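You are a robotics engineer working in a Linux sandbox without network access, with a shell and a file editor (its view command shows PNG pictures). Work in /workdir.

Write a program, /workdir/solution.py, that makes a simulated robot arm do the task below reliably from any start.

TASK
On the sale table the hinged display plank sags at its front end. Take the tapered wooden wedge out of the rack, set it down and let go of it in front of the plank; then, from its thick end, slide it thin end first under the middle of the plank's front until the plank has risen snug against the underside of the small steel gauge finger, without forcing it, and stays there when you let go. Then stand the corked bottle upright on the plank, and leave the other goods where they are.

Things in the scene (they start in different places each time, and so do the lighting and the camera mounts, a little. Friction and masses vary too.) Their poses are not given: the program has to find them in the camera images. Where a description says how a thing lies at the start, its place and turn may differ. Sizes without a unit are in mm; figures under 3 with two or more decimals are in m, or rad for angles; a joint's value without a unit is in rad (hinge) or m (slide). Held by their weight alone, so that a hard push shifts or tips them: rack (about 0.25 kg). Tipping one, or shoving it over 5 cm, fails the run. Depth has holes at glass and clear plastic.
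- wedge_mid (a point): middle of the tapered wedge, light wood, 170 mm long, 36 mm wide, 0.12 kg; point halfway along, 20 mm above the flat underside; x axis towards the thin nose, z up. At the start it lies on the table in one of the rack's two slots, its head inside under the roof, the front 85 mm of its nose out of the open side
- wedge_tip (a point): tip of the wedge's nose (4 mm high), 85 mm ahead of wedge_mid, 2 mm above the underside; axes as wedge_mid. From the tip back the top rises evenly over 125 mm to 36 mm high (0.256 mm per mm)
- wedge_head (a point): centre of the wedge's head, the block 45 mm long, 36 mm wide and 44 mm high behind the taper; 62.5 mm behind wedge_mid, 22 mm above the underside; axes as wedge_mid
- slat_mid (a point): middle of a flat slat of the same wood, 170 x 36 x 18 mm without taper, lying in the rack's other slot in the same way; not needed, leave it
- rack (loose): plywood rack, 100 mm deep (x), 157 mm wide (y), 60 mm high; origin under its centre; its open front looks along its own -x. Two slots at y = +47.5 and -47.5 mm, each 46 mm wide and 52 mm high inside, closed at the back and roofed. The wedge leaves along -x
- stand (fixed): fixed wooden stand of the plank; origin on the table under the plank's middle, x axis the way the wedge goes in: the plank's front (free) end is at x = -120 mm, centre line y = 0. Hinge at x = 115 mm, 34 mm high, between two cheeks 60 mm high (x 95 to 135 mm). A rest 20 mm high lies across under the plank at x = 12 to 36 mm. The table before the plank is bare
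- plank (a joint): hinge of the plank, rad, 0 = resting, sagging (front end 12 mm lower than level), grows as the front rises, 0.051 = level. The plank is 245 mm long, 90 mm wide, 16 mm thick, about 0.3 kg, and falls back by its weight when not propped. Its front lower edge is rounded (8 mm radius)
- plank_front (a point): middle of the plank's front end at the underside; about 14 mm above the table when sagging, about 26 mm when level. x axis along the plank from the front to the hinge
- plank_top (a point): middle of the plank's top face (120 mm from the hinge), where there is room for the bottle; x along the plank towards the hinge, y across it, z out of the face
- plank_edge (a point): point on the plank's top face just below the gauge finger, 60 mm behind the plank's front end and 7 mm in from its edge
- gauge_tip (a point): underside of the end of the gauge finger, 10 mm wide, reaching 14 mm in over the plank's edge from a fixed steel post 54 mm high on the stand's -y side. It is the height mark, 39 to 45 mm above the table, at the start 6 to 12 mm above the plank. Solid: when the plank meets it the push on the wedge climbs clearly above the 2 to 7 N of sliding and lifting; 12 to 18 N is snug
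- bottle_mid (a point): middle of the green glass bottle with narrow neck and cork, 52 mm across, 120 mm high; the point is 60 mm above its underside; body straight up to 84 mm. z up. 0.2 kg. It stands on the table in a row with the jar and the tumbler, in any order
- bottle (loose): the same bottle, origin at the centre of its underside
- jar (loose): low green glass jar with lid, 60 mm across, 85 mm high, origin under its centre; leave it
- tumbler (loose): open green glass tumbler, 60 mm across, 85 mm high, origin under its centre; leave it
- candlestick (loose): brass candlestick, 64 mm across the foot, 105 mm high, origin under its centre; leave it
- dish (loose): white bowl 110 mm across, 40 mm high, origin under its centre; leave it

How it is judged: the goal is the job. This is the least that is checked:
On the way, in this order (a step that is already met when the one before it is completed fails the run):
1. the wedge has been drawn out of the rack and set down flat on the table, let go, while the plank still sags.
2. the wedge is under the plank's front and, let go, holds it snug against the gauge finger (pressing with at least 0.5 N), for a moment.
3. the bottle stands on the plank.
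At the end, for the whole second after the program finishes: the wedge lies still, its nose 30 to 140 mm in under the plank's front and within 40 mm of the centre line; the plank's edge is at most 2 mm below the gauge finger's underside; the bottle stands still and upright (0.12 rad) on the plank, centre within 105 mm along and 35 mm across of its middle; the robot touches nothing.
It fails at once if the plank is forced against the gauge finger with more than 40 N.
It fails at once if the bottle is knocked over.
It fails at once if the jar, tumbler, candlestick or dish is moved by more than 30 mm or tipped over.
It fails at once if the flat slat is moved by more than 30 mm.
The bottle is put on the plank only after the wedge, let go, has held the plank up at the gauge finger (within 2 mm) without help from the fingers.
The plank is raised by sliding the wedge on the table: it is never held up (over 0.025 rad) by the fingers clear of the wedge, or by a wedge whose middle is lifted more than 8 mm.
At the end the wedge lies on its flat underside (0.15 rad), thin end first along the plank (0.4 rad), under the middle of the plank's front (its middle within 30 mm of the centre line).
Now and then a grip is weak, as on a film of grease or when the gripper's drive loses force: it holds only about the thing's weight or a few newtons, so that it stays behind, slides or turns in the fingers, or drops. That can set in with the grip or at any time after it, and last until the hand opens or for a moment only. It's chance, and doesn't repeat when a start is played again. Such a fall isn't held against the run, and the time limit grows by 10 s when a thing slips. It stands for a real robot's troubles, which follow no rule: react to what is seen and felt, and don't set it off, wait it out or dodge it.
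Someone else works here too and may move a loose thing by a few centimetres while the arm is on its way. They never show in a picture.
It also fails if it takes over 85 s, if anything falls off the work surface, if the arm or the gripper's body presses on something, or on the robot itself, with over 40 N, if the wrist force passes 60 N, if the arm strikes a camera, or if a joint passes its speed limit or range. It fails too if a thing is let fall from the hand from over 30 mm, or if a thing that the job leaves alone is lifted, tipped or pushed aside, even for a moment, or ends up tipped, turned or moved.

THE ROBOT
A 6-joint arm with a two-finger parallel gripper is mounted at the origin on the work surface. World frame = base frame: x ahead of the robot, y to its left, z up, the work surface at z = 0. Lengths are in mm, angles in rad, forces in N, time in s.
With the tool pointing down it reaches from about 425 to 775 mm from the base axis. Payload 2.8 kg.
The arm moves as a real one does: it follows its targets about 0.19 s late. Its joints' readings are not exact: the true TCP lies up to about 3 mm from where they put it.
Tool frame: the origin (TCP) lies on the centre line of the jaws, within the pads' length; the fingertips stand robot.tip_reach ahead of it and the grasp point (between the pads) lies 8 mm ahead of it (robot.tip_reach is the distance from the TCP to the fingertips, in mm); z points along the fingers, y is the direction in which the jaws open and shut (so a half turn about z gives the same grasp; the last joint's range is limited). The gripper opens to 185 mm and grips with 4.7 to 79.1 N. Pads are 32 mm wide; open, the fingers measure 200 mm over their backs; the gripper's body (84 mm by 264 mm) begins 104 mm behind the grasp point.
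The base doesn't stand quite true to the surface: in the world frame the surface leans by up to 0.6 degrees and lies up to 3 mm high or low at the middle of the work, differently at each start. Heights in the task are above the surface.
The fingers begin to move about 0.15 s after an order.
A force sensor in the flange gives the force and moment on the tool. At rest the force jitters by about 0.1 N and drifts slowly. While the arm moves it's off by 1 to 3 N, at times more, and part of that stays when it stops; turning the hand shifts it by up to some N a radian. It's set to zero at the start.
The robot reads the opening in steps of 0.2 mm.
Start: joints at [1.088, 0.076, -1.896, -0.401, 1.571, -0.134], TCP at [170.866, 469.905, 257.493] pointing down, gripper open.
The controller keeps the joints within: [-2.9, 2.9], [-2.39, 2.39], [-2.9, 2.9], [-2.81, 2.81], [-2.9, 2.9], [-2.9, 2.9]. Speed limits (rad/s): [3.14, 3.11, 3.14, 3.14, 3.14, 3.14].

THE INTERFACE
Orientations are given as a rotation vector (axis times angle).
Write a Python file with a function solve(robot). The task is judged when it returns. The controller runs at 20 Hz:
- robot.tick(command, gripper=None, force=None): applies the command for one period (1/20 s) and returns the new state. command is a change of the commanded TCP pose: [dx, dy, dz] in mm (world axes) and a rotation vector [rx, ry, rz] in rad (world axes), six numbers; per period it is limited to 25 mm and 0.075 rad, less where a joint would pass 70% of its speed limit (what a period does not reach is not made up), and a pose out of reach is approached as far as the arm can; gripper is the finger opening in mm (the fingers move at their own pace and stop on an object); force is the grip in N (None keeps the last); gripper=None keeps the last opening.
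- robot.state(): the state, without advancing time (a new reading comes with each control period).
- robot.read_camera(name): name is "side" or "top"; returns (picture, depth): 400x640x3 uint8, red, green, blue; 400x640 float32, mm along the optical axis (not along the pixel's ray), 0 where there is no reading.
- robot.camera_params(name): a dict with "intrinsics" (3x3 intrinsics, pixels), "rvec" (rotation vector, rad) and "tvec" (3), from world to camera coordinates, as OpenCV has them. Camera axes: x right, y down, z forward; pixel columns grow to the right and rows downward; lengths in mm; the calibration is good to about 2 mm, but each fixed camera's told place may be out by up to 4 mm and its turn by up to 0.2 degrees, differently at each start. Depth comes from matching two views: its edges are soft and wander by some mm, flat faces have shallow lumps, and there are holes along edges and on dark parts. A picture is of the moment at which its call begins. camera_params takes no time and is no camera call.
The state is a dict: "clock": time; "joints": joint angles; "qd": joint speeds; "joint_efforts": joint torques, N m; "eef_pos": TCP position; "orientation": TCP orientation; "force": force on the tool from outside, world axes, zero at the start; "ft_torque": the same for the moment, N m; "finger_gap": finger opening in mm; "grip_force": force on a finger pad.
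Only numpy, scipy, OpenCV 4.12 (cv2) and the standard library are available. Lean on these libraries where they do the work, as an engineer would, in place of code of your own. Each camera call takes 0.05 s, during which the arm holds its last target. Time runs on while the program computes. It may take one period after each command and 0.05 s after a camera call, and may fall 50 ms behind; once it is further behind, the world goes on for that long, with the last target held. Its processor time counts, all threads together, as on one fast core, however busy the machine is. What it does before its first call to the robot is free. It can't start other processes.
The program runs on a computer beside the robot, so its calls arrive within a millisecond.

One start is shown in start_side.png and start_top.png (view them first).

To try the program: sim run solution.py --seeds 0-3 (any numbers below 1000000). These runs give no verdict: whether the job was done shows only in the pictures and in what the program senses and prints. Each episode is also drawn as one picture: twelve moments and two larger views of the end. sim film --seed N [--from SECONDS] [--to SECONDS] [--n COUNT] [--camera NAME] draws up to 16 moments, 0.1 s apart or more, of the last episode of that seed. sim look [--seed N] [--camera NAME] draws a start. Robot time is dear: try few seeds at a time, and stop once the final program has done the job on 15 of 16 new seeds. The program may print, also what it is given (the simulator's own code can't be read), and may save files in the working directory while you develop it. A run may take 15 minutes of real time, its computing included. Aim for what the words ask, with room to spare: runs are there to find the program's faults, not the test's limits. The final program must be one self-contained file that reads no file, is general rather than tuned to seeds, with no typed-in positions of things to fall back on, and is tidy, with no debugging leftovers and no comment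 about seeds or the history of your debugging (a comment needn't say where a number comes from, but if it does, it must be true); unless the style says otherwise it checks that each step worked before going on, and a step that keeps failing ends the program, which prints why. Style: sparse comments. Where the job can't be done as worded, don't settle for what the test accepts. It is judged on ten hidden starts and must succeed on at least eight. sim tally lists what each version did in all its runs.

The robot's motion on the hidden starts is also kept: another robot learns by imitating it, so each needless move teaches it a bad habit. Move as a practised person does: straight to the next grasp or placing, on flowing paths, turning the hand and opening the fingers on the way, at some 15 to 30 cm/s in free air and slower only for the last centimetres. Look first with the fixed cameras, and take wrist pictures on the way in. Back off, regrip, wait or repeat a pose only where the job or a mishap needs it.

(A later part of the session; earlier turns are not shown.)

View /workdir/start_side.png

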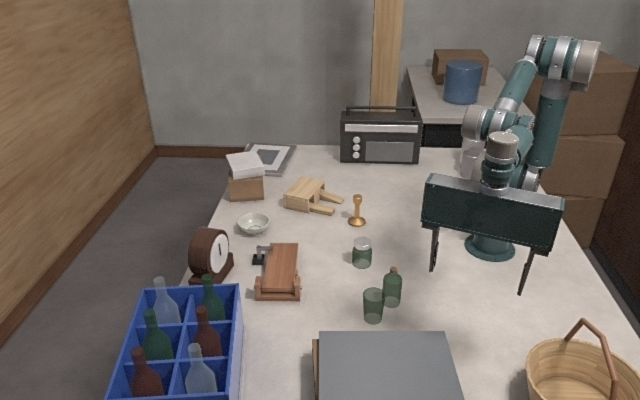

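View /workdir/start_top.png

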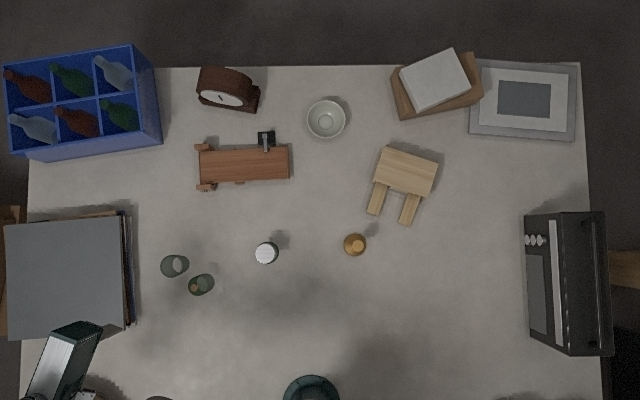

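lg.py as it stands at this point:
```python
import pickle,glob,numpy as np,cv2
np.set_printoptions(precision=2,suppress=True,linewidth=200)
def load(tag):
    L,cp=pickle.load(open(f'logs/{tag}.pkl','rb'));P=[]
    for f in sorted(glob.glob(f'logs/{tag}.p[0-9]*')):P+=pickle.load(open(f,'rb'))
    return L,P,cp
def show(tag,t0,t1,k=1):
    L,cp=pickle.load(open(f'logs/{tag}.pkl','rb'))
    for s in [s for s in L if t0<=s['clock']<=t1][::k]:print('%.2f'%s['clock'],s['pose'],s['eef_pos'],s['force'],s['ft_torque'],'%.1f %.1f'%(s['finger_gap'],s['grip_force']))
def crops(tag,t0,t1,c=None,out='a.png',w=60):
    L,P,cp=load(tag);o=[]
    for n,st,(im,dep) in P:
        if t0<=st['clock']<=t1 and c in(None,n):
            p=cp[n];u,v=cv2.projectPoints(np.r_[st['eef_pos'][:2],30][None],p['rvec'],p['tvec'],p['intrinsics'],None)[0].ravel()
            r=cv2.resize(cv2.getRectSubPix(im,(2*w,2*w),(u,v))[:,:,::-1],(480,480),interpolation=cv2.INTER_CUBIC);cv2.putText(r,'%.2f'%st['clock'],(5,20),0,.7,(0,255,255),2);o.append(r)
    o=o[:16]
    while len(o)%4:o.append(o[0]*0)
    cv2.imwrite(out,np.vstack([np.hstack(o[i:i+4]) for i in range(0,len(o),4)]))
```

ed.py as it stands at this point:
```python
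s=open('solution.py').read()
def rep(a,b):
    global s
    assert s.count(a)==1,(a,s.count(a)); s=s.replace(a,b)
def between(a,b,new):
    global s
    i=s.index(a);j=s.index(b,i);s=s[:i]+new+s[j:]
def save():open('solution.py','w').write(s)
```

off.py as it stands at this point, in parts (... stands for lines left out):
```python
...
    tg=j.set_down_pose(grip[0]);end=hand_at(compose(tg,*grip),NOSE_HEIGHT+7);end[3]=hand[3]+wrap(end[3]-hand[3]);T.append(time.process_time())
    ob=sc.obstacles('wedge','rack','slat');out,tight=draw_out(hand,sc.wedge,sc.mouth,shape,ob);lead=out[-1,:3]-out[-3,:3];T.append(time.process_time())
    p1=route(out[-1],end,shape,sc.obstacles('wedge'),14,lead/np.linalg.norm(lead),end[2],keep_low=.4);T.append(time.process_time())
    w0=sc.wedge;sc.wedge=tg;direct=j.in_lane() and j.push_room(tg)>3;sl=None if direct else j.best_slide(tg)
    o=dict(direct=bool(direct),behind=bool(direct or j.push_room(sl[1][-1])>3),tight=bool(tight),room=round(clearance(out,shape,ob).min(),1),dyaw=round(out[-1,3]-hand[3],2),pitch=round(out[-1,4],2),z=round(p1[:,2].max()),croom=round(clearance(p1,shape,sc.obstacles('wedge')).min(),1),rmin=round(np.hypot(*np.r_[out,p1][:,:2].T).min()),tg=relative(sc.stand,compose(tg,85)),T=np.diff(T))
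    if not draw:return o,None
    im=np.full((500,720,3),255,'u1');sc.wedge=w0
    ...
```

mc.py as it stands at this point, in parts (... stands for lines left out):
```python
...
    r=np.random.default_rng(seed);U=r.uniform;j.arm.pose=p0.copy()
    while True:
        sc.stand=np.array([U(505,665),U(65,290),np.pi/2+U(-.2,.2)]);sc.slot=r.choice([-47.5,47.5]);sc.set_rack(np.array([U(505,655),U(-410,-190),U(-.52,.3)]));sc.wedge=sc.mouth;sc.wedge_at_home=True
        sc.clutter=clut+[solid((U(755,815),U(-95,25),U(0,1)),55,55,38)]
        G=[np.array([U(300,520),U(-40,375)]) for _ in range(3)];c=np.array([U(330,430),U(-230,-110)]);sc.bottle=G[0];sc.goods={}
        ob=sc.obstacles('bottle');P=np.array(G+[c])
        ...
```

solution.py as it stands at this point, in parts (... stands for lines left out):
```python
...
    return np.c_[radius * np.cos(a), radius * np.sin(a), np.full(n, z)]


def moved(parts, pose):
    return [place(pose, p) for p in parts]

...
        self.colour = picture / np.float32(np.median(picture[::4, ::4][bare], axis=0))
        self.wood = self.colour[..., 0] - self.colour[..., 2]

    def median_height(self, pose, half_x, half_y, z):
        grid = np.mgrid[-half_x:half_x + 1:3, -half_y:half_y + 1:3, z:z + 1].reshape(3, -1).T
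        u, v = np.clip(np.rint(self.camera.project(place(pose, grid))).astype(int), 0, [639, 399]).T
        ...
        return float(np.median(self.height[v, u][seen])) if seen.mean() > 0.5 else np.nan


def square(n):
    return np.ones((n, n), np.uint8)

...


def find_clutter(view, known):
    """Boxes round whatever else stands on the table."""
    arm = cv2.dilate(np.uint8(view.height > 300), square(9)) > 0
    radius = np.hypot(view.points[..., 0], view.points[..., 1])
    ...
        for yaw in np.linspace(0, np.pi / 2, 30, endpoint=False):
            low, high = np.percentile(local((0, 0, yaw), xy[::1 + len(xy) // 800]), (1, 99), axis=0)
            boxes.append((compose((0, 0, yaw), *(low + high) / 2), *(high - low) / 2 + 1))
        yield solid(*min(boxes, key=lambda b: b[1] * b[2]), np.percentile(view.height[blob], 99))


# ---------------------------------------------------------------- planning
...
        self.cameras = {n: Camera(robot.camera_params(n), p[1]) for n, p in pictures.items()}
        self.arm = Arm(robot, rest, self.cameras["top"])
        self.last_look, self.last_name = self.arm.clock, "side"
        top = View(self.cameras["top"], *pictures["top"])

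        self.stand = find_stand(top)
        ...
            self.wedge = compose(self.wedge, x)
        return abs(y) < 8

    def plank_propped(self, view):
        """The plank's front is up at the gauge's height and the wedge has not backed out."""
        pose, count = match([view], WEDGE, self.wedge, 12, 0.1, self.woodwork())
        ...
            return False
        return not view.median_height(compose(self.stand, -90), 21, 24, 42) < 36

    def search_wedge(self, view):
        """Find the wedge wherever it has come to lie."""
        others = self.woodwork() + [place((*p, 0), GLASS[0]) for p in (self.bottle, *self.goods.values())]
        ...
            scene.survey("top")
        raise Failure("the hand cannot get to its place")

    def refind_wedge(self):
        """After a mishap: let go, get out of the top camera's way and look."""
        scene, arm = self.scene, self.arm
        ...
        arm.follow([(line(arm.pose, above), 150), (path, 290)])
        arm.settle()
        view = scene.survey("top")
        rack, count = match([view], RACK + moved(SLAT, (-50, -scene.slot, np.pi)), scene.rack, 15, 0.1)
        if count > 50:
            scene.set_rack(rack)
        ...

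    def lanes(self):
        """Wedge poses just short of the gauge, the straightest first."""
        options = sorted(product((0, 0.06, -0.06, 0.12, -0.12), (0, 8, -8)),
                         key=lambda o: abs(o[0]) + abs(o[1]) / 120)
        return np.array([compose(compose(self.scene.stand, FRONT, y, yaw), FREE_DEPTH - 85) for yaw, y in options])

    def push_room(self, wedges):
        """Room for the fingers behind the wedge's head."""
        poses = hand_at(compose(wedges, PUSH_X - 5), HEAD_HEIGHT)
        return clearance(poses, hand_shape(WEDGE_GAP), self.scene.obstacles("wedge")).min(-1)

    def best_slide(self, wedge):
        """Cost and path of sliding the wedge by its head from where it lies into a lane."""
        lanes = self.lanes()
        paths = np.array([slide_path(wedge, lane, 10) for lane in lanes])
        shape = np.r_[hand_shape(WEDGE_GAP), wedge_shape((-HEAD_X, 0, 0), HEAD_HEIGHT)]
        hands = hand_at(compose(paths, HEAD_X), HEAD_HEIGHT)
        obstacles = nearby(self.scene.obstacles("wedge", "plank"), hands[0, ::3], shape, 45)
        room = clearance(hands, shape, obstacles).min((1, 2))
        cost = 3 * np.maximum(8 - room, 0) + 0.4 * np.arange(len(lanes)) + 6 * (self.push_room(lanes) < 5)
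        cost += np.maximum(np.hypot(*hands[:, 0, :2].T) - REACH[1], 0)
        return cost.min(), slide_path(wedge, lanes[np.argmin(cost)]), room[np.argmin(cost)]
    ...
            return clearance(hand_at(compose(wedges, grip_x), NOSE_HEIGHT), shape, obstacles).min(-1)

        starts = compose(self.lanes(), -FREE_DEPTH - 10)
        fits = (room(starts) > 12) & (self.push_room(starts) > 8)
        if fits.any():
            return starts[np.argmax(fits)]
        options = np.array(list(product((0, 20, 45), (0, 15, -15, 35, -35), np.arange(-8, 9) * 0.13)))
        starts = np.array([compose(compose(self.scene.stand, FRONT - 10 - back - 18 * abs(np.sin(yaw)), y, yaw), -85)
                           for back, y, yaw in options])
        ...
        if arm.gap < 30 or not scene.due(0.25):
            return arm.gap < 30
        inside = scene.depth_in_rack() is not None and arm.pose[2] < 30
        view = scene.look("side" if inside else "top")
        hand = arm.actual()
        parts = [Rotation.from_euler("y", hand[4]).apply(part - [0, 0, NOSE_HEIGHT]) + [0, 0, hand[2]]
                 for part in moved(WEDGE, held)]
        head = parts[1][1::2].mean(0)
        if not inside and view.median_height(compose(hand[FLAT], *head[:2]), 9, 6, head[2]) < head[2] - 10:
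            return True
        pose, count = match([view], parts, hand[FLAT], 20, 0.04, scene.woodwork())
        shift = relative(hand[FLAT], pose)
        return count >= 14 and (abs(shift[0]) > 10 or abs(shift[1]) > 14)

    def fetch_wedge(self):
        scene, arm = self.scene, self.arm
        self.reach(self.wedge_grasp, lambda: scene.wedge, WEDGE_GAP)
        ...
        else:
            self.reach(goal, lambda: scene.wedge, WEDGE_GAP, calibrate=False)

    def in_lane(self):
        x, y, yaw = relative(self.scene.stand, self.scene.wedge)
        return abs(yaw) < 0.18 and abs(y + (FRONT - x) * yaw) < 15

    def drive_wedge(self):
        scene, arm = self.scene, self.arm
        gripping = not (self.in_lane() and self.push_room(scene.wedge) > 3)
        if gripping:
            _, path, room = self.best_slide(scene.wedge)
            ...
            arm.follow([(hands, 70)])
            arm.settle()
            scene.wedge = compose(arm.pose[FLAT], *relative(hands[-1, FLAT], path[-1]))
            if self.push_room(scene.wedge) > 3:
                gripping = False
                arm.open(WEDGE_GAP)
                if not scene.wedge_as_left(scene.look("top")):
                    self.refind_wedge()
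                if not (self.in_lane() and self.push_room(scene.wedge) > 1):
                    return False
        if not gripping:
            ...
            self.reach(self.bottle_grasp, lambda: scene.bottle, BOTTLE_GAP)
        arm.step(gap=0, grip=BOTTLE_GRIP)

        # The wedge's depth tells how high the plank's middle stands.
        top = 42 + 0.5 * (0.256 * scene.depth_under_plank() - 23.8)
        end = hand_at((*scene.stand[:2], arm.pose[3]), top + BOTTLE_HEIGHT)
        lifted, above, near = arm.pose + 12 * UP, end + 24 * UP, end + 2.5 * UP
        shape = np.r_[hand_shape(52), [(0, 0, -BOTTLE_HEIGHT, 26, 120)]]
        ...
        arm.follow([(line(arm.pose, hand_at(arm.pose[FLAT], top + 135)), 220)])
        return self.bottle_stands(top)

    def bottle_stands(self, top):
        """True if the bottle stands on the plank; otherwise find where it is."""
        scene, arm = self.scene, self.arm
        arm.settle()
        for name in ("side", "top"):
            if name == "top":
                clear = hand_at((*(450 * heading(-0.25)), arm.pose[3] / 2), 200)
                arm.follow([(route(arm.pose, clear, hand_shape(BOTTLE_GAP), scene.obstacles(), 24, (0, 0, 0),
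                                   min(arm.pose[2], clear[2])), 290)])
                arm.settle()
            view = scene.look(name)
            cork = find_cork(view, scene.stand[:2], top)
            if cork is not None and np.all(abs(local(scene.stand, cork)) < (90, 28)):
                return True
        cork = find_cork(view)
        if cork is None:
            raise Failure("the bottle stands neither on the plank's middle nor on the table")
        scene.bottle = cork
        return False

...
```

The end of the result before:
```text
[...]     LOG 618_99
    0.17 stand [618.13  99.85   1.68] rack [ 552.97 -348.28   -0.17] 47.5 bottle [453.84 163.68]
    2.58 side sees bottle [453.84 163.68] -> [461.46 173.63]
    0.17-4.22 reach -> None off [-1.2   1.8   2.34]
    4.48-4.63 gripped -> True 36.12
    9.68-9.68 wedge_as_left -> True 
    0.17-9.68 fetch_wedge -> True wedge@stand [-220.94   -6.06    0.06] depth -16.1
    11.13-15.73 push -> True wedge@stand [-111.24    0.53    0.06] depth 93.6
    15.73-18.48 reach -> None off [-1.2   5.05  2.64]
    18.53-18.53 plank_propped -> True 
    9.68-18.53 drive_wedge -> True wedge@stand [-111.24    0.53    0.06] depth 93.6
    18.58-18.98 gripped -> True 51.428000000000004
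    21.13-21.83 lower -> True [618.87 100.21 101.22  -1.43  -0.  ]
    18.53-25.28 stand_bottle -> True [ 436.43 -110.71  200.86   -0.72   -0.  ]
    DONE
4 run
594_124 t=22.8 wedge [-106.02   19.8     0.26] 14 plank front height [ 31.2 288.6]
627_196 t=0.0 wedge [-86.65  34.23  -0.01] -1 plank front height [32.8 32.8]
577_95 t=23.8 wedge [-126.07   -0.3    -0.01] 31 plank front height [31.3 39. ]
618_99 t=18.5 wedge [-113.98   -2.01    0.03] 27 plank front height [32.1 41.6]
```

```bash
cd /workdir; python3 -c "
from lg import *
show('577_95',5.5,7.8,2);show('577_95',13.8,15.2,2);crops('577_95',5.5,7.3,w=50,out='a.png');crops('594_124',9.8,23,'top',w=55,out='b.png');crops('618_99',22,24,'side',w=45,out='c.png')
cv2.imwrite('b.png',np.vstack([cv2.imread('b.png'),cv2.imread('c.png')]))"
cat > t9.py <<'E'
from mc import *
for s in(120,189,203,205,216,294,125,184):
    o=one(s);print(s,sc.stand,sc.rack)
    w=compose(j.lanes()[0],-78);shape=np.r_[hand_shape(60),wedge_shape((-24,0,0),4.5)];ob=np.array(sc.obstacles('wedge','plank'))
    c=clearance(hand_at(compose(w,24),4.5),shape,ob);print('   ',c.min(),ob[c.argmin()])
E
python3 t9.py
```

View /workdir/a.png

View /workdir/b.png

```text
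5.53 [ 533.77 -199.54    7.5     0.08    0.  ] [ 545.55 -195.07   26.47] [ 0.3  -2.68 -0.92] [-0.1   0.03 -0.03] 36.1 44.3
5.67 [ 528.9  -201.9     7.5     0.11    0.  ] [ 537.62 -197.29   26.34] [-0.1  -3.55 -1.45] [-0.11  0.1  -0.04] 36.1 44.3
5.78 [ 525.04 -204.6     7.5     0.13    0.  ] [ 533.93 -198.91   26.39] [-0.11 -2.61 -0.93] [-0.08  0.03 -0.04] 36.1 44.3
5.92 [ 522.1  -207.53    7.5     0.16    0.  ] [ 528.42 -202.17   26.3 ] [-0.23 -3.05 -1.43] [-0.11  0.09 -0.03] 36.1 44.3
6.03 [ 519.94 -210.6     7.5     0.2     0.  ] [ 526.07 -204.1    26.31] [ 0.33 -2.64 -1.04] [-0.08  0.04 -0.02] 36.1 44.3
6.17 [ 518.42 -213.75    7.5     0.23    0.  ] [ 522.86 -207.92   26.26] [-0.06 -2.47 -1.48] [-0.11  0.07 -0.03] 36.1 44.3
6.28 [ 517.41 -216.93    7.5     0.26    0.  ] [ 521.51 -210.14   26.23] [ 0.01 -2.1  -0.67] [-0.09  0.07 -0.03] 36.1 44.3
6.42 [ 516.82 -220.13    7.5     0.29    0.  ] [ 519.82 -214.16   26.23] [ 0.1  -2.47 -0.94] [-0.11  0.06 -0.02] 36.1 44.3
6.53 [ 516.57 -223.32    7.5     0.32    0.  ] [ 518.93 -216.28   26.22] [ 0.34 -2.17 -1.25] [-0.08  0.05 -0.03] 36.1 44.3
6.67 [ 515.06 -226.72    7.5     0.35    0.  ] [ 517.43 -219.86   26.22] [ 0.55 -2.42 -0.95] [-0.1   0.05 -0.02] 36.1 44.3
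6.78 [ 508.86 -229.81    7.5     0.36    0.  ] [ 517.02 -222.34   26.61] [ 0.69 -2.39 -0.79] [-0.08 -0.02 -0.02] 36.1 44.3
6.92 [ 501.26 -232.68    7.5     0.36    0.  ] [ 513.17 -227.58   26.13] [ 0.4  -3.   -1.08] [-0.15  0.03 -0.01] 36.1 44.3
7.03 [ 493.66 -235.55    7.5     0.36    0.  ] [ 508.17 -229.68   25.83] [ 0.76 -2.09 -0.9 ] [-0.09  0.01 -0.02] 36.1 44.3
7.17 [ 487.77 -237.68    7.62    0.36    0.  ] [ 497.92 -232.95   25.59] [-0.05 -2.33 -0.92] [-0.11  0.1  -0.03] 36.1 44.3
7.28 [ 486.53 -238.02    7.78    0.36    0.  ] [ 493.3  -234.7    25.77] [ 0.72 -2.37 -0.81] [-0.11  0.07 -0.02] 36.1 44.3
7.38 [ 486.53 -238.02    7.78    0.36    0.  ] [ 490.28 -235.76   25.96] [-0.02 -2.24 -0.99] [-0.11  0.09 -0.01] 36.1 44.3
7.47 [ 486.53 -238.02    7.78    0.36    0.  ] [ 489.18 -236.13   26.07] [ 0.49 -2.09 -1.21] [-0.1   0.07 -0.02] 36.1 44.3
7.58 [ 486.53 -238.02    7.78    0.36    0.  ] [ 488.93 -236.2    26.13] [ 0.47 -2.23 -1.06] [-0.1   0.05 -0.03] 36.1 44.3
7.67 [ 486.53 -238.02    5.5     0.36    0.  ] [ 488.88 -236.21   26.17] [ 0.75 -2.15 -1.17] [-0.09  0.05 -0.03] 36.1 44.3
7.78 [ 486.53 -238.02    5.5     0.36    0.  ] [ 489.39 -236.57   26.73] [ 0.44 -2.29 -1.04] [-0.1   0.05 -0.02] 36.1 44.3
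13.86 [ 540.53 -253.93   37.     -0.24    0.  ] [ 543.31 -236.75   51.12] [-0.67 -3.69 -1.68] [-0.16 -0.01 -0.04] 35.9 45.0
13.96 [ 541.11 -261.41   37.45   -0.36    0.  ] [ 543.27 -242.51   53.24] [-1.03 -3.02 -1.74] [-0.08 -0.   -0.03] 35.9 45.0
14.11 [ 542.03 -267.39   37.06   -0.48    0.  ] [ 544.46 -252.64   56.88] [-1.12 -4.21 -1.47] [-0.17  0.   -0.05] 35.9 45.0
14.21 [ 543.25 -270.82   36.44   -0.61    0.  ] [ 545.41 -257.64   58.28] [-2.43 -4.   -0.81] [-0.14  0.04 -0.05] 35.9 45.0
14.36 [ 544.69 -270.47   36.21   -0.73    0.  ] [ 546.76 -263.17   57.7 ] [-1.92 -4.85 -1.65] [-0.17  0.04 -0.07] 35.9 45.0
14.46 [ 546.23 -265.58   36.72   -0.85    0.  ] [ 547.49 -264.4    57.33] [-2.01 -4.17 -1.63] [-0.12  0.02 -0.06] 35.9 45.0
14.61 [ 547.7  -256.94   37.39   -0.97    0.  ] [ 548.39 -263.11   57.32] [-3.   -4.26 -2.17] [-0.17  0.06 -0.07] 35.9 45.0
14.71 [ 548.95 -245.59   37.54   -1.09    0.  ] [ 550.08 -259.51   57.32] [-3.12 -5.96 -0.78] [-0.27  0.05 -0.07] 35.9 45.0
14.86 [ 549.83 -232.44   36.48   -1.2     0.  ] [ 551.49 -246.5    56.29] [-2.59 -4.01 -0.75] [-0.1   0.06 -0.09] 35.9 45.0
14.96 [ 550.2  -218.26   33.52   -1.31    0.  ] [ 552.46 -237.88   56.11] [-3.3  -6.   -0.64] [-0.25  0.08 -0.08] 35.9 45.0
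15.11 [ 550.08 -203.57   28.67   -1.41    0.  ] [ 553.25 -220.37   53.39] [-3.58 -4.08 -0.72] [-0.09  0.08 -0.09] 35.9 45.0
120 [662.32 205.06   1.69] [ 560.16 -334.21   -0.22]
    -28.428625106811523 [759.59  10.47   0.68  55.    55.     0.   -50.    38.  ]
189 [656.81 156.36   1.74] [ 521.91 -366.56   -0.01]
    -32.20800018310547 [757.08 -20.35   0.54  55.    55.     0.   -50.    38.  ]
203 [651.3  123.46   1.74] [ 533.9  -326.24   -0.17]
    -13.086677551269531 [777.14 -52.8    0.8   55.    55.     0.   -50.    38.  ]
205 [650.31 116.31   1.7 ] [ 567.82 -380.25   -0.14]
    -20.443748474121094 [760.65 -48.8    0.97  55.    55.     0.   -50.    38.  ]
216 [650.32 259.95   1.73] [ 555.36 -247.04   -0.23]
    -18.982803344726562 [759.92  12.93   0.56  55.    55.     0.   -50.    38.  ]
294 [664.   139.48   1.72] [ 588.17 -292.25   -0.45]
    -22.93877410888672 [766.97 -63.48   0.15  55.    55.     0.   -50.    38.  ]
125 [559.65  77.12   1.54] [ 594.26 -213.02    0.04]
    -29.592437744140625 [ 594.26 -213.02    0.04   50.     78.5     0.    -50.     60.  ]
184 [619.99  81.62   1.76] [ 576.47 -236.76   -0.4 ]
    -0.41510581970214844 [ 576.47 -236.76   -0.4    50.     78.5     0.    -50.     60.  ]
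```

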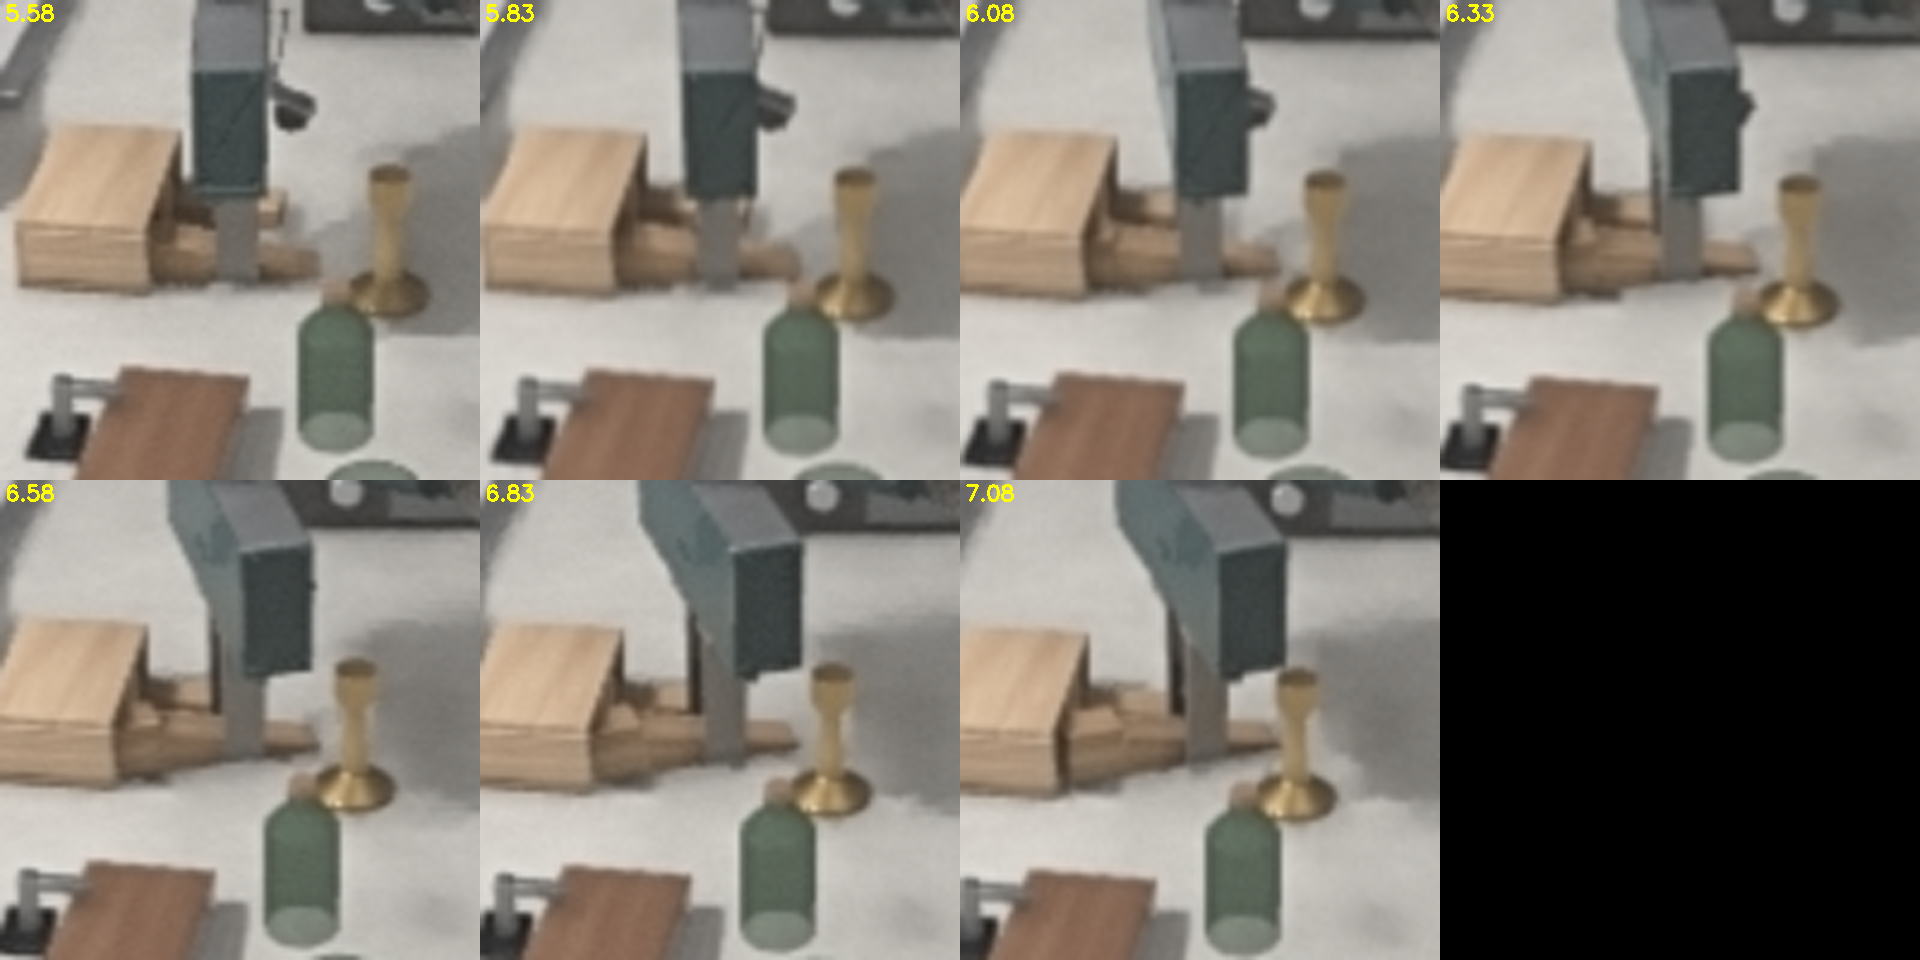

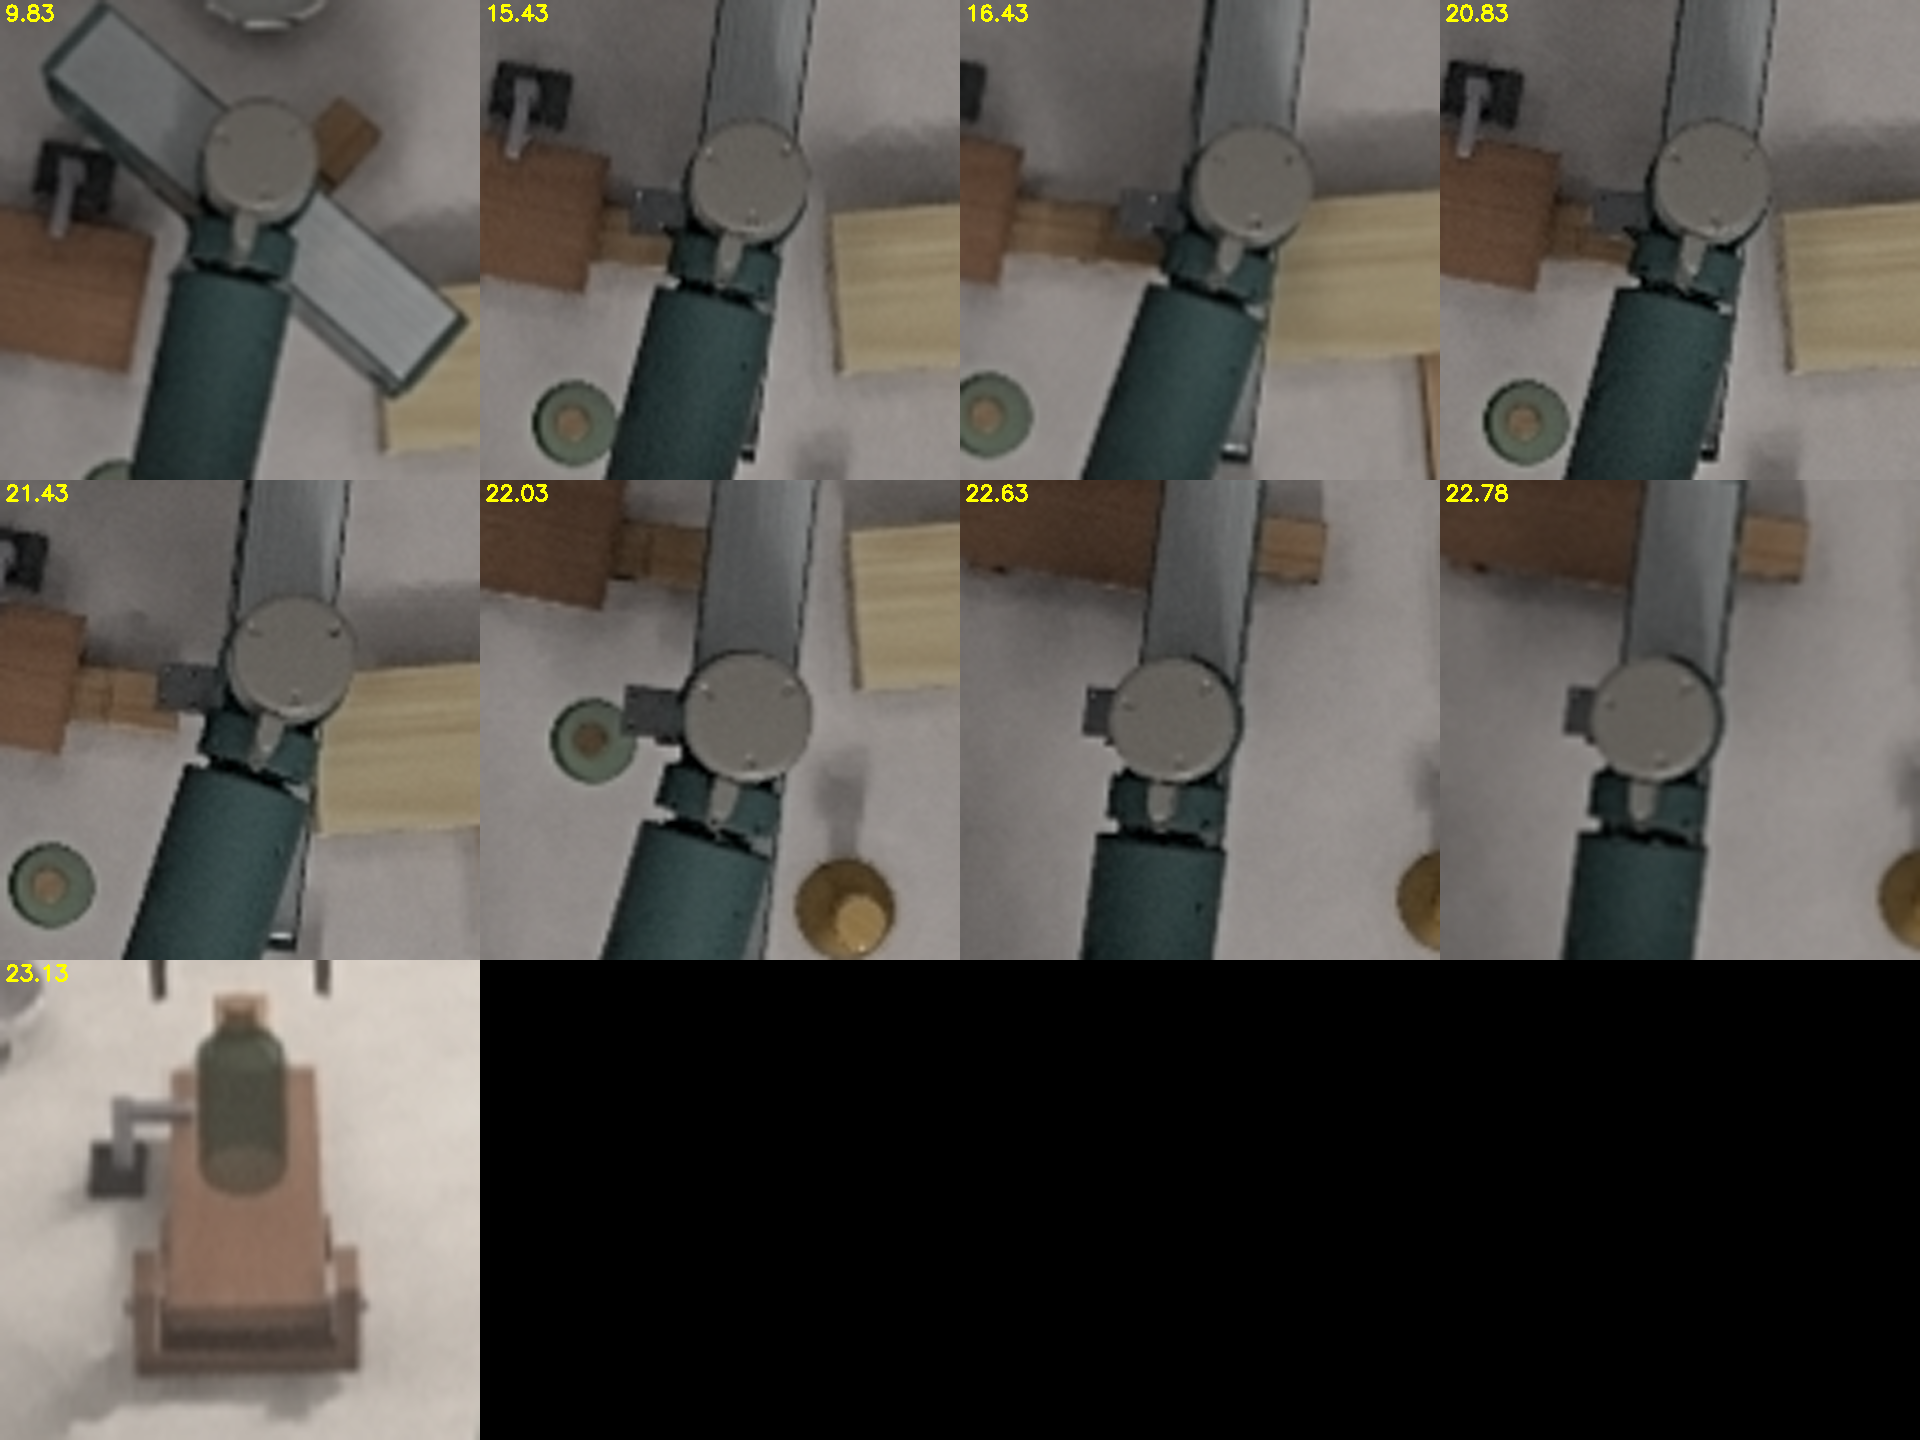

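```bash
cd /workdir; python3 - <<'E'
from ed import *
between('    def median_height','def square','''    def pixels(self, pts):
        u, v = np.clip(np.rint(self.camera.project(pts)).astype(int), 0, [639, 399]).T
        return v, u

    def median_height(self, pose, half_x, half_y, z):
        at = self.pixels(patch(pose, half_x, half_y, z))
        return float(np.median(self.height[at][self.seen[at]])) if self.seen[at].mean() > 0.5 else np.nan


''')
rep('''def moved(parts''','''def patch(pose, half_x, half_y, z):
    return place(pose, [(x, y, z) for x in range(-half_x, half_x + 1, 3) for y in range(-half_y, half_y + 1, 3)])


def moved(parts''')
between('''        view = scene.look("side" if inside''','    def fetch_wedge','''        view = scene.look("side" if inside else "top")
        hand = arm.actual()
        x, z = (70, 8) if inside else (-62, 44)
        x, y, z = Rotation.from_euler("y", hand[4]).apply(place(held, (x, 0, z - NOSE_HEIGHT)))
        spot = compose(hand[FLAT], x, y)
        if inside:                          # bare table where the nose should be
            at = view.pixels(patch(spot, 3, 6, hand[2] + z))
            return np.mean((abs(view.height[at]) < 12) & (view.wood[at] < 0.05)) > 0.7
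        return view.median_height(spot, 9, 6, hand[2] + z) < hand[2] + z - 10

''')
between('    def plank_propped','    def search_wedge','''    def plank_rise(self):
        """How far the wedge's depth has raised the plank at the gauge."""
        return (0.256 * self.depth_under_plank() - 12.2) * 175 / 227

    def plank_propped(self, view):
        """False if the plank is seen to have sunk from where the push left it."""
        points = patch(compose(self.stand, -45), 66, 24, 38)
        at = view.pixels(points)
        rise = (view.height[at] - self.first_view.height[at]) * 175 / (115 - local(self.stand, points)[:, 0])
        rise = rise[abs(rise - 5) < 25]
        return len(rise) < 100 or np.median(rise) > self.plank_rise() - 2.5

    def bottle_on_plank(self, view, top):
        """True if glass fills the outline of a bottle standing on the plank's middle."""
        at = view.pixels(np.array([(self.stand[0] + x, self.stand[1], top + z)
                                   for x in (-12, 0, 12) for z in range(0, 91, 5)]))
        return view.seen[at].mean() < 0.15

''')
rep('''        top = View(self.cameras["top"], *pictures["top"])''','''        top = self.first_view = View(self.cameras["top"], *pictures["top"])''')
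rep('''        # The wedge's depth tells how high the plank's middle stands.
        top = 42 + 0.5 * (0.256 * scene.depth_under_plank() - 23.8)
''','''        top = 36.1 + scene.plank_rise() * 115 / 175
''')
between('    def bottle_stands','def solve','''    def bottle_stands(self, top):
        """True if the bottle stands on the plank; otherwise find where it is."""
        scene, arm = self.scene, self.arm
        arm.settle()
        if scene.bottle_on_plank(scene.look("side"), top):
            return True
        view = self.look_from_aside(scene.bottle)
        cork = find_cork(view, scene.stand[:2], top)
        if cork is not None and np.all(abs(local(scene.stand, cork)) < (90, 25)):
            return True
        cork = find_cork(view)
        if cork is None:
            raise Failure("the bottle stands neither on the plank's middle nor on the table")
        scene.bottle = cork
        return False


''')
between('    def refind_wedge','        rack, count =','''    def look_from_aside(self, spot):
        """After a mishap: take the hand out of the top camera's way and look."""
        scene, arm = self.scene, self.arm
        above = hand_at(arm.pose[FLAT], max(arm.pose[2] + 10, 75))
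        bearing = np.arctan2(spot[1], spot[0])
        bearing += 0.5 if -0.15 < bearing < 0.3 or bearing < -0.5 else -0.5
        aside = hand_at((*(450 * heading(bearing)), np.clip(above[3], bearing - 2.6, bearing + 2.6)), 180)
        path = route(above, aside, hand_shape(arm.gap), scene.obstacles("wedge"), 24, (0, 0, 1), min(above[2], 180))
        arm.follow([(line(arm.pose, above), 150), (path, 280)])
        arm.settle()
        return scene.survey("top")

    def refind_wedge(self):
        scene, arm = self.scene, self.arm
        arm.open(max(WEDGE_GAP, arm.gap))
        view = self.look_from_aside(scene.wedge)
''')
rep('''        yield solid(*min(boxes, key=lambda b: b[1] * b[2]), np.percentile(view.height[blob], 99))
''','''        pose, half_x, half_y = min(boxes, key=lambda b: b[1] * b[2])
        top = np.percentile(view.height[blob], 99)
        radius = np.hypot(*(xy - pose[:2]).T).max()
        yield post(pose[:2], radius, top) if np.pi * radius ** 2 < 4 * half_x * half_y else solid(pose, half_x, half_y, top)
''')
rep('"""Boxes round whatever','"""Obstacles round whatever')
between('''        options = sorted(product((0, 0.06''','    def push_room','''        options = sorted(product((0, 0.06, -0.06, 0.12, -0.12, 0.22, -0.22), (0, 8, -8, 16, -16)),
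                         key=lambda o: abs(o[0]) + abs(o[1]) / 120)
        return np.array([compose(compose(self.scene.stand, FRONT, y, yaw), FREE_DEPTH - 85)
                         for yaw, y in options if abs(y + 100 * yaw) < 25])

''')
rep('''        return clearance(poses, hand_shape(WEDGE_GAP), self.scene.obstacles("wedge")).min(-1)
''','''        return clearance(poses, hand_shape(WEDGE_GAP), self.scene.obstacles("wedge")).min(-1)

    def pushable(self, wedges, room):
        """The wedge points well under the plank's middle, and the fingers can get behind it."""
        stand = self.scene.stand
        x, y = local(stand, wedges[..., :2]).T
        yaw = wrap(wedges[..., 2] - stand[2])
        return (abs(yaw) < 0.15) & (abs(y + (FRONT - x) * yaw) < 13) & (self.push_room(wedges) > room)
''')
rep('6 * (self.push_room(lanes) < 5)','8 * ~self.pushable(lanes, 5)')
rep('(self.push_room(starts) > 8)','self.pushable(starts, 8)')
between('    def in_lane','    def drive_wedge','')
rep('gripping = not (self.in_lane() and self.push_room(scene.wedge) > 3)','gripping = not self.pushable(scene.wedge, 2)')
rep('if self.push_room(scene.wedge) > 3:','if self.pushable(scene.wedge, 3):')
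rep('if not (self.in_lane() and self.push_room(scene.wedge) > 1):','if not self.pushable(scene.wedge, 0):')
rep('np.arange(-8, 9) * 0.13','np.arange(-10, 11) * 0.13')
rep('[:40]:','[:60]:')
save()
E
sed -i 's/j.in_lane() and j.push_room(tg)>3/j.pushable(tg,2)/; s/j.push_room(sl\[1\]\[-1\])>3/j.pushable(sl[1][-1],3)/' off.py
sed -i 's/solid((U(755,815),U(-95,25),U(0,1)),55,55,38)/post((U(755,815),U(-95,25)),57,38)/; s/U(-40,375)/U(0,375)/' mc.py
cat > t10.py <<'E'
import sys
from lg import *
from solution import *
class R:
    tip_reach=19.
    def __init__(s,P,cp):s.P=P;s.cp=cp;s.st=P[0][1];s.pic={P[0][0]:P[0][2],P[1][0]:P[1][2]}
    def state(s):return s.st
    def read_camera(s,n):return s.pic[n]
    def camera_params(s,n):return s.cp[n]
for tag,depth in(('545_249',96),('613_285',100.5),('509_184',86.3),('569_237',92.6),('584_262',92.5),('594_124',102.2),('577_95',81.3),('618_99',93.6)):
    L,P,cp=load(tag);r=R(P,cp);sc=Scene(r);arm=sc.arm;print(tag,[c[5] for c in sc.clutter]);held=(24,0,np.pi);o=[];o2=[]
    for n,st,pic in P:
        arm.state=st;view=View(sc.cameras[n],*pic)
        if n=='top' and st['clock']<4.2:arm.sight(view);arm.offset=np.median(arm.sightings,0) if arm.sightings else arm.offset
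        hand=arm.actual()
        if 30<st['finger_gap']<40 and st['clock']<10 and st['grip_force']>5:
            inside=n=='side';x,z=(70,8) if inside else(-62,44);x,y,z=Rotation.from_euler('y',hand[4]).apply(place(held,(x,0,z-4.5)));spot=compose(hand[FLAT],x,y)
            if inside:
                f=lambda at:np.mean((abs(view.height[at])<12)&(view.wood[at]<.05))
                o.append('s%.1f/%.1f'%(f(view.pixels(patch(spot,3,6,hand[2]+z))),f(view.pixels(patch(compose(spot,-22),3,6,hand[2]+z)))))
            else:o.append('%.0f'%(view.median_height(spot,9,6,hand[2]+z)-hand[2]-z))
        if n=='top':
            points=patch(compose(sc.stand,-45),66,24,38);at=view.pixels(points);rise=(view.height[at]-sc.first_view.height[at])*175/(115-local(sc.stand,points)[:,0]);rise=rise[abs(rise-5)<25]
            if st['clock']>14 and len(rise):o2.append('%.1f(%d)'%(np.median(rise),len(rise)))
    sc.wedge=compose(sc.stand,-205+depth)
    sd=[p for p in P if p[0]=='side'];print('  slip',*o);print('  rise exp %.1f'%sc.plank_rise(),*o2[-8:]);print('  on plank',[sc.bottle_on_plank(View(sc.cameras['side'],*p[2]),42) for p in sd[-2:]])
E
python3 t10.py;OMP_NUM_THREADS=1 OPENBLAS_NUM_THREADS=1 python3 mc.py
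```

```text
545_249 [0.0, 0.0, 0.0, np.float64(59.44469054783964), 0.0, 0.0]
  slip s1.0/1.0 s1.0/1.0 s1.0/0.0 s0.0/1.0 s1.0/1.0 s1.0/1.0 -69 -75 -78 -76 -76 -70 -72 -54
  rise exp 9.5 8.6(757) 9.6(758) 9.0(759) 9.7(675) 9.0(757) 9.0(755)
  on plank [np.False_, np.True_]
613_285 [0.0, 0.0, 0.0, np.float64(57.58774452508578), 0.0, 0.0, 0.0]
  slip s1.0/0.0 s0.9/0.0 s0.0/0.0 s0.9/1.0 s1.0/1.0 s0.7/0.9 s0.0/0.3 s1.0/0.0 s1.0/1.0 s0.9/1.0 s1.0/1.0 -58 -57 -57 -55 -51
  rise exp 10.4 10.2(760) 10.5(762) 10.2(761) 10.5(762) 10.5(757)
  on plank [np.False_, np.True_]
509_184 [0.0, 0.0, 0.0, np.float64(61.1766485184642), 0.0, 0.0, 0.0]
  slip s0.0/0.0 s0.0/0.0 s0.0/0.0 s0.0/0.0 s0.0/0.1 -4 -1 -2 -2 -2 -1 -2 -1 -1 -3
  rise exp 7.6 7.4(756) 7.3(760) 6.0(460) 7.1(710) 7.4(742)
  on plank [np.False_, np.True_]
569_237 [0.0, 0.0, 0.0, 0.0, 0.0, 0.0, 0.0, 0.0, 0.0]
  slip s0.0/0.3 s0.0/0.3 s0.0/0.3 s0.0/0.3 s0.0/0.0 -1 -3 -2 -8 300 -10
  rise exp 8.9 -0.1(759) -0.5(756) -0.2(759) 8.8(758) 8.5(757) 9.6(189) 8.9(756) 8.5(756)
  on plank [np.False_, np.True_]
584_262 [0.0, 0.0, 0.0, 0.0, 0.0, 0.0, 0.0, 0.0]
  slip s0.0/0.7 s0.0/0.9 s0.0/0.7 s0.0/0.0 s0.0/0.7 -2 -1 0 1 2 2 -3 -2 -0 -0 -2 2
  rise exp 8.9 7.8(762) 7.7(759) 7.2(761) 6.8(536) 7.8(564)
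  on plank [np.False_, np.True_]
594_124 [0.0, 0.0, 0.0, 0.0, 0.0, 0.0, 0.0, 0.0, 0.0]
  slip s0.0/0.9 s0.0/0.8 s0.0/1.0 s0.0/0.9 s0.0/0.9 s0.0/0.2 s0.0/0.0 s0.0/0.0 s0.0/0.1 -6 -4 -40 -4 -4 -3 -8 -3 -2 -4 -3
  rise exp 10.8 2.8(761) 2.6(758) 10.1(759) 9.7(760) 9.9(759) 9.9(559) 10.0(558)
  on plank [np.False_, np.True_]
577_95 [0.0, 0.0, 0.0, np.float64(60.56020178992193), 0.0, 0.0, 0.0, 0.0]
  slip s0.0/0.5 s0.0/0.5 s0.0/0.7 s0.0/0.7 s0.0/1.0 s0.0/0.7 s0.0/0.8 s0.0/0.8 s0.0/0.9 s0.0/0.9 s0.0/0.0
  rise exp 6.6 -0.3(760) 0.0(761) -0.1(761) 5.9(758) 5.8(760) 6.3(761) 6.8(340) 6.2(464)
  on plank [np.False_, np.True_]
618_99 [0.0, 0.0, 0.0, 0.0, 0.0, 0.0, 0.0]
  slip s0.2/1.0 s0.2/1.0 s0.1/0.3 s0.0/0.6 s0.2/0.8 -6 -8 -8 -8 -8 -12 -8 301 304 nan -17 -10
  rise exp 9.1 8.8(759) 8.1(757) 8.9(636) 8.0(757) 8.2(758) 8.3(521)
  on plank [np.False_, np.True_]
{'fail': "the wedge's way out of the rack is blocked", 'seed': 13, 'c': array([ -45., -357.]), 'w': array([ 517.35, -452.7 ,    3.41]), 'front': array([140., 443.]), 'g': [array([-32., 129.]), array([-10., 269.]), array([ 66., 143.])]}
{'fail': 'there is no room for the wedge before the plank', 'seed': 16, 'c': array([ 169., -131.]), 'w': array([ 589.96, -245.34,    3.13]), 'front': array([ 14., 179.]), 'g': [array([170., 150.]), array([-58., 205.]), array([ 69., 114.])]}
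{'fail': "the wedge's way out of the rack is blocked", 'seed': 58, 'c': array([  97., -268.]), 'w': array([ 535.96, -457.56,    3.18]), 'front': array([ 67., 453.]), 'g': [array([-127.,  147.]), array([-180.,  225.]), array([-59., 255.])]}
{'fail': 'there is no room for the wedge before the plank', 'seed': 61, 'c': array([83., 11.]), 'w': array([ 587.62, -159.02,    3.33]), 'front': array([ -1., 151.]), 'g': [array([ 91., 160.]), array([-95., 170.]), array([128., 344.])]}
{'fail': 'there is no room for the wedge before the plank', 'seed': 73, 'c': array([207., -53.]), 'w': array([ 618.55, -343.47,    2.75]), 'front': array([-306.,  451.]), 'g': [array([-223.,   27.]), array([ 54., 180.]), array([-153.,  223.])]}
{'fail': "the wedge's way out of the rack is blocked", 'seed': 93, 'c': array([ -15., -285.]), 'w': array([ 569.37, -456.88,    3.42]), 'front': array([181., 432.]), 'g': [array([174., 358.]), array([-133.,  141.]), array([129., 212.])]}
{'fail': 'there is no clear way for the hand', 'seed': 116, 'c': array([124., -48.]), 'w': array([ 545.86, -219.11,    2.87]), 'front': array([-140.,  400.]), 'g': [array([-119.,  146.]), array([128., 173.]), array([-245.,   71.])]}
{'fail': 'there is no clear way for the hand', 'seed': 126, 'c': array([   2., -146.]), 'w': array([ 466.92, -347.91,    3.29]), 'front': array([ 44., 546.]), 'g': [array([-16., 178.]), array([-266.,  140.]), array([-224.,   63.])]}
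{'fail': 'there is no room for the wedge before the plank', 'seed': 153, 'c': array([  4., -88.]), 'w': array([ 502.47, -210.39,    3.29]), 'front': array([ 19., 345.]), 'g': [array([ 39., 148.]), array([-190.,   15.]), array([-154.,  151.])]}
{'fail': 'there is no room for the wedge before the plank', 'seed': 240, 'c': array([ 62., -50.]), 'w': array([ 549.13, -253.23,    3.09]), 'front': array([  4., 189.]), 'g': [array([231., 206.]), array([-62., 106.]), array([104., 249.])]}
{'fail': 'there is no room for the wedge before the plank', 'seed': 249, 'c': array([105., 218.]), 'w': array([ 632.39, -127.59,    2.64]), 'front': array([-108.,  151.]), 'g': [array([252., 204.]), array([109., 248.]), array([ 69., 115.])]}
{'fail': 'there is no room for the wedge before the plank', 'seed': 266, 'c': array([81.,  5.]), 'w': array([ 570.63, -146.36,    3.1 ]), 'front': array([  9., 149.]), 'g': [array([325., 237.]), array([206., 183.]), array([-16., 282.])]}
{'fail': 'there is no room for the wedge before the plank', 'seed': 292, 'c': array([85., 62.]), 'w': array([ 551.58, -159.56,    2.94]), 'front': array([-28., 165.]), 'g': [array([257., 145.]), array([-19., 170.]), array([161., 230.])]}
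{'fail': 'there is no clear way for the hand', 'seed': 367, 'c': array([ 90., -69.]), 'w': array([ 595.49, -232.25,    3.32]), 'front': array([  1., 431.]), 'g': [array([-52., 160.]), array([-206.,   68.]), array([ 45., 132.])]}
{'fail': 'there is no room for the wedge before the plank', 'seed': 370, 'c': array([ 55., 139.]), 'w': array([ 542.08, -132.05,    2.77]), 'front': array([-17., 153.]), 'g': [array([229., 202.]), array([257., 100.]), array([ 97., 192.])]}
{'fail': 'there is no room for the wedge before the plank', 'seed': 389, 'c': array([ 124., -146.]), 'w': array([ 581.72, -269.49,    3.09]), 'front': array([-13., 171.]), 'g': [array([ 46., 173.]), array([ 96., 244.]), array([227., 246.])]}
384 Counter({(True, True): 294, (False, True): 71, (False, False): 19}) 73
room [  0.1    8.53  11.82  16.5   28.15  51.25  68.1   76.86 107.1 ]
croom [5.7  6.33 8.   8.   8.   8.   8.2  8.5  9.3 ]
z [ 12.  12.  13.  15.  37.  40.  79.  85. 131.]
rmin [390.   417.83 436.   473.   494.   519.   538.   548.85 587.  ]
broom [ 15.73  20.18  22.13  26.09  44.11  69.46  98.29 108.99 141.35]
bturn [0.   0.   0.   0.02 0.04 0.1  0.76 0.99 1.9 ]
bz [ 68.6   69.05  69.36  70.62  71.63  72.13  84.84  88.23 123.42]
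```

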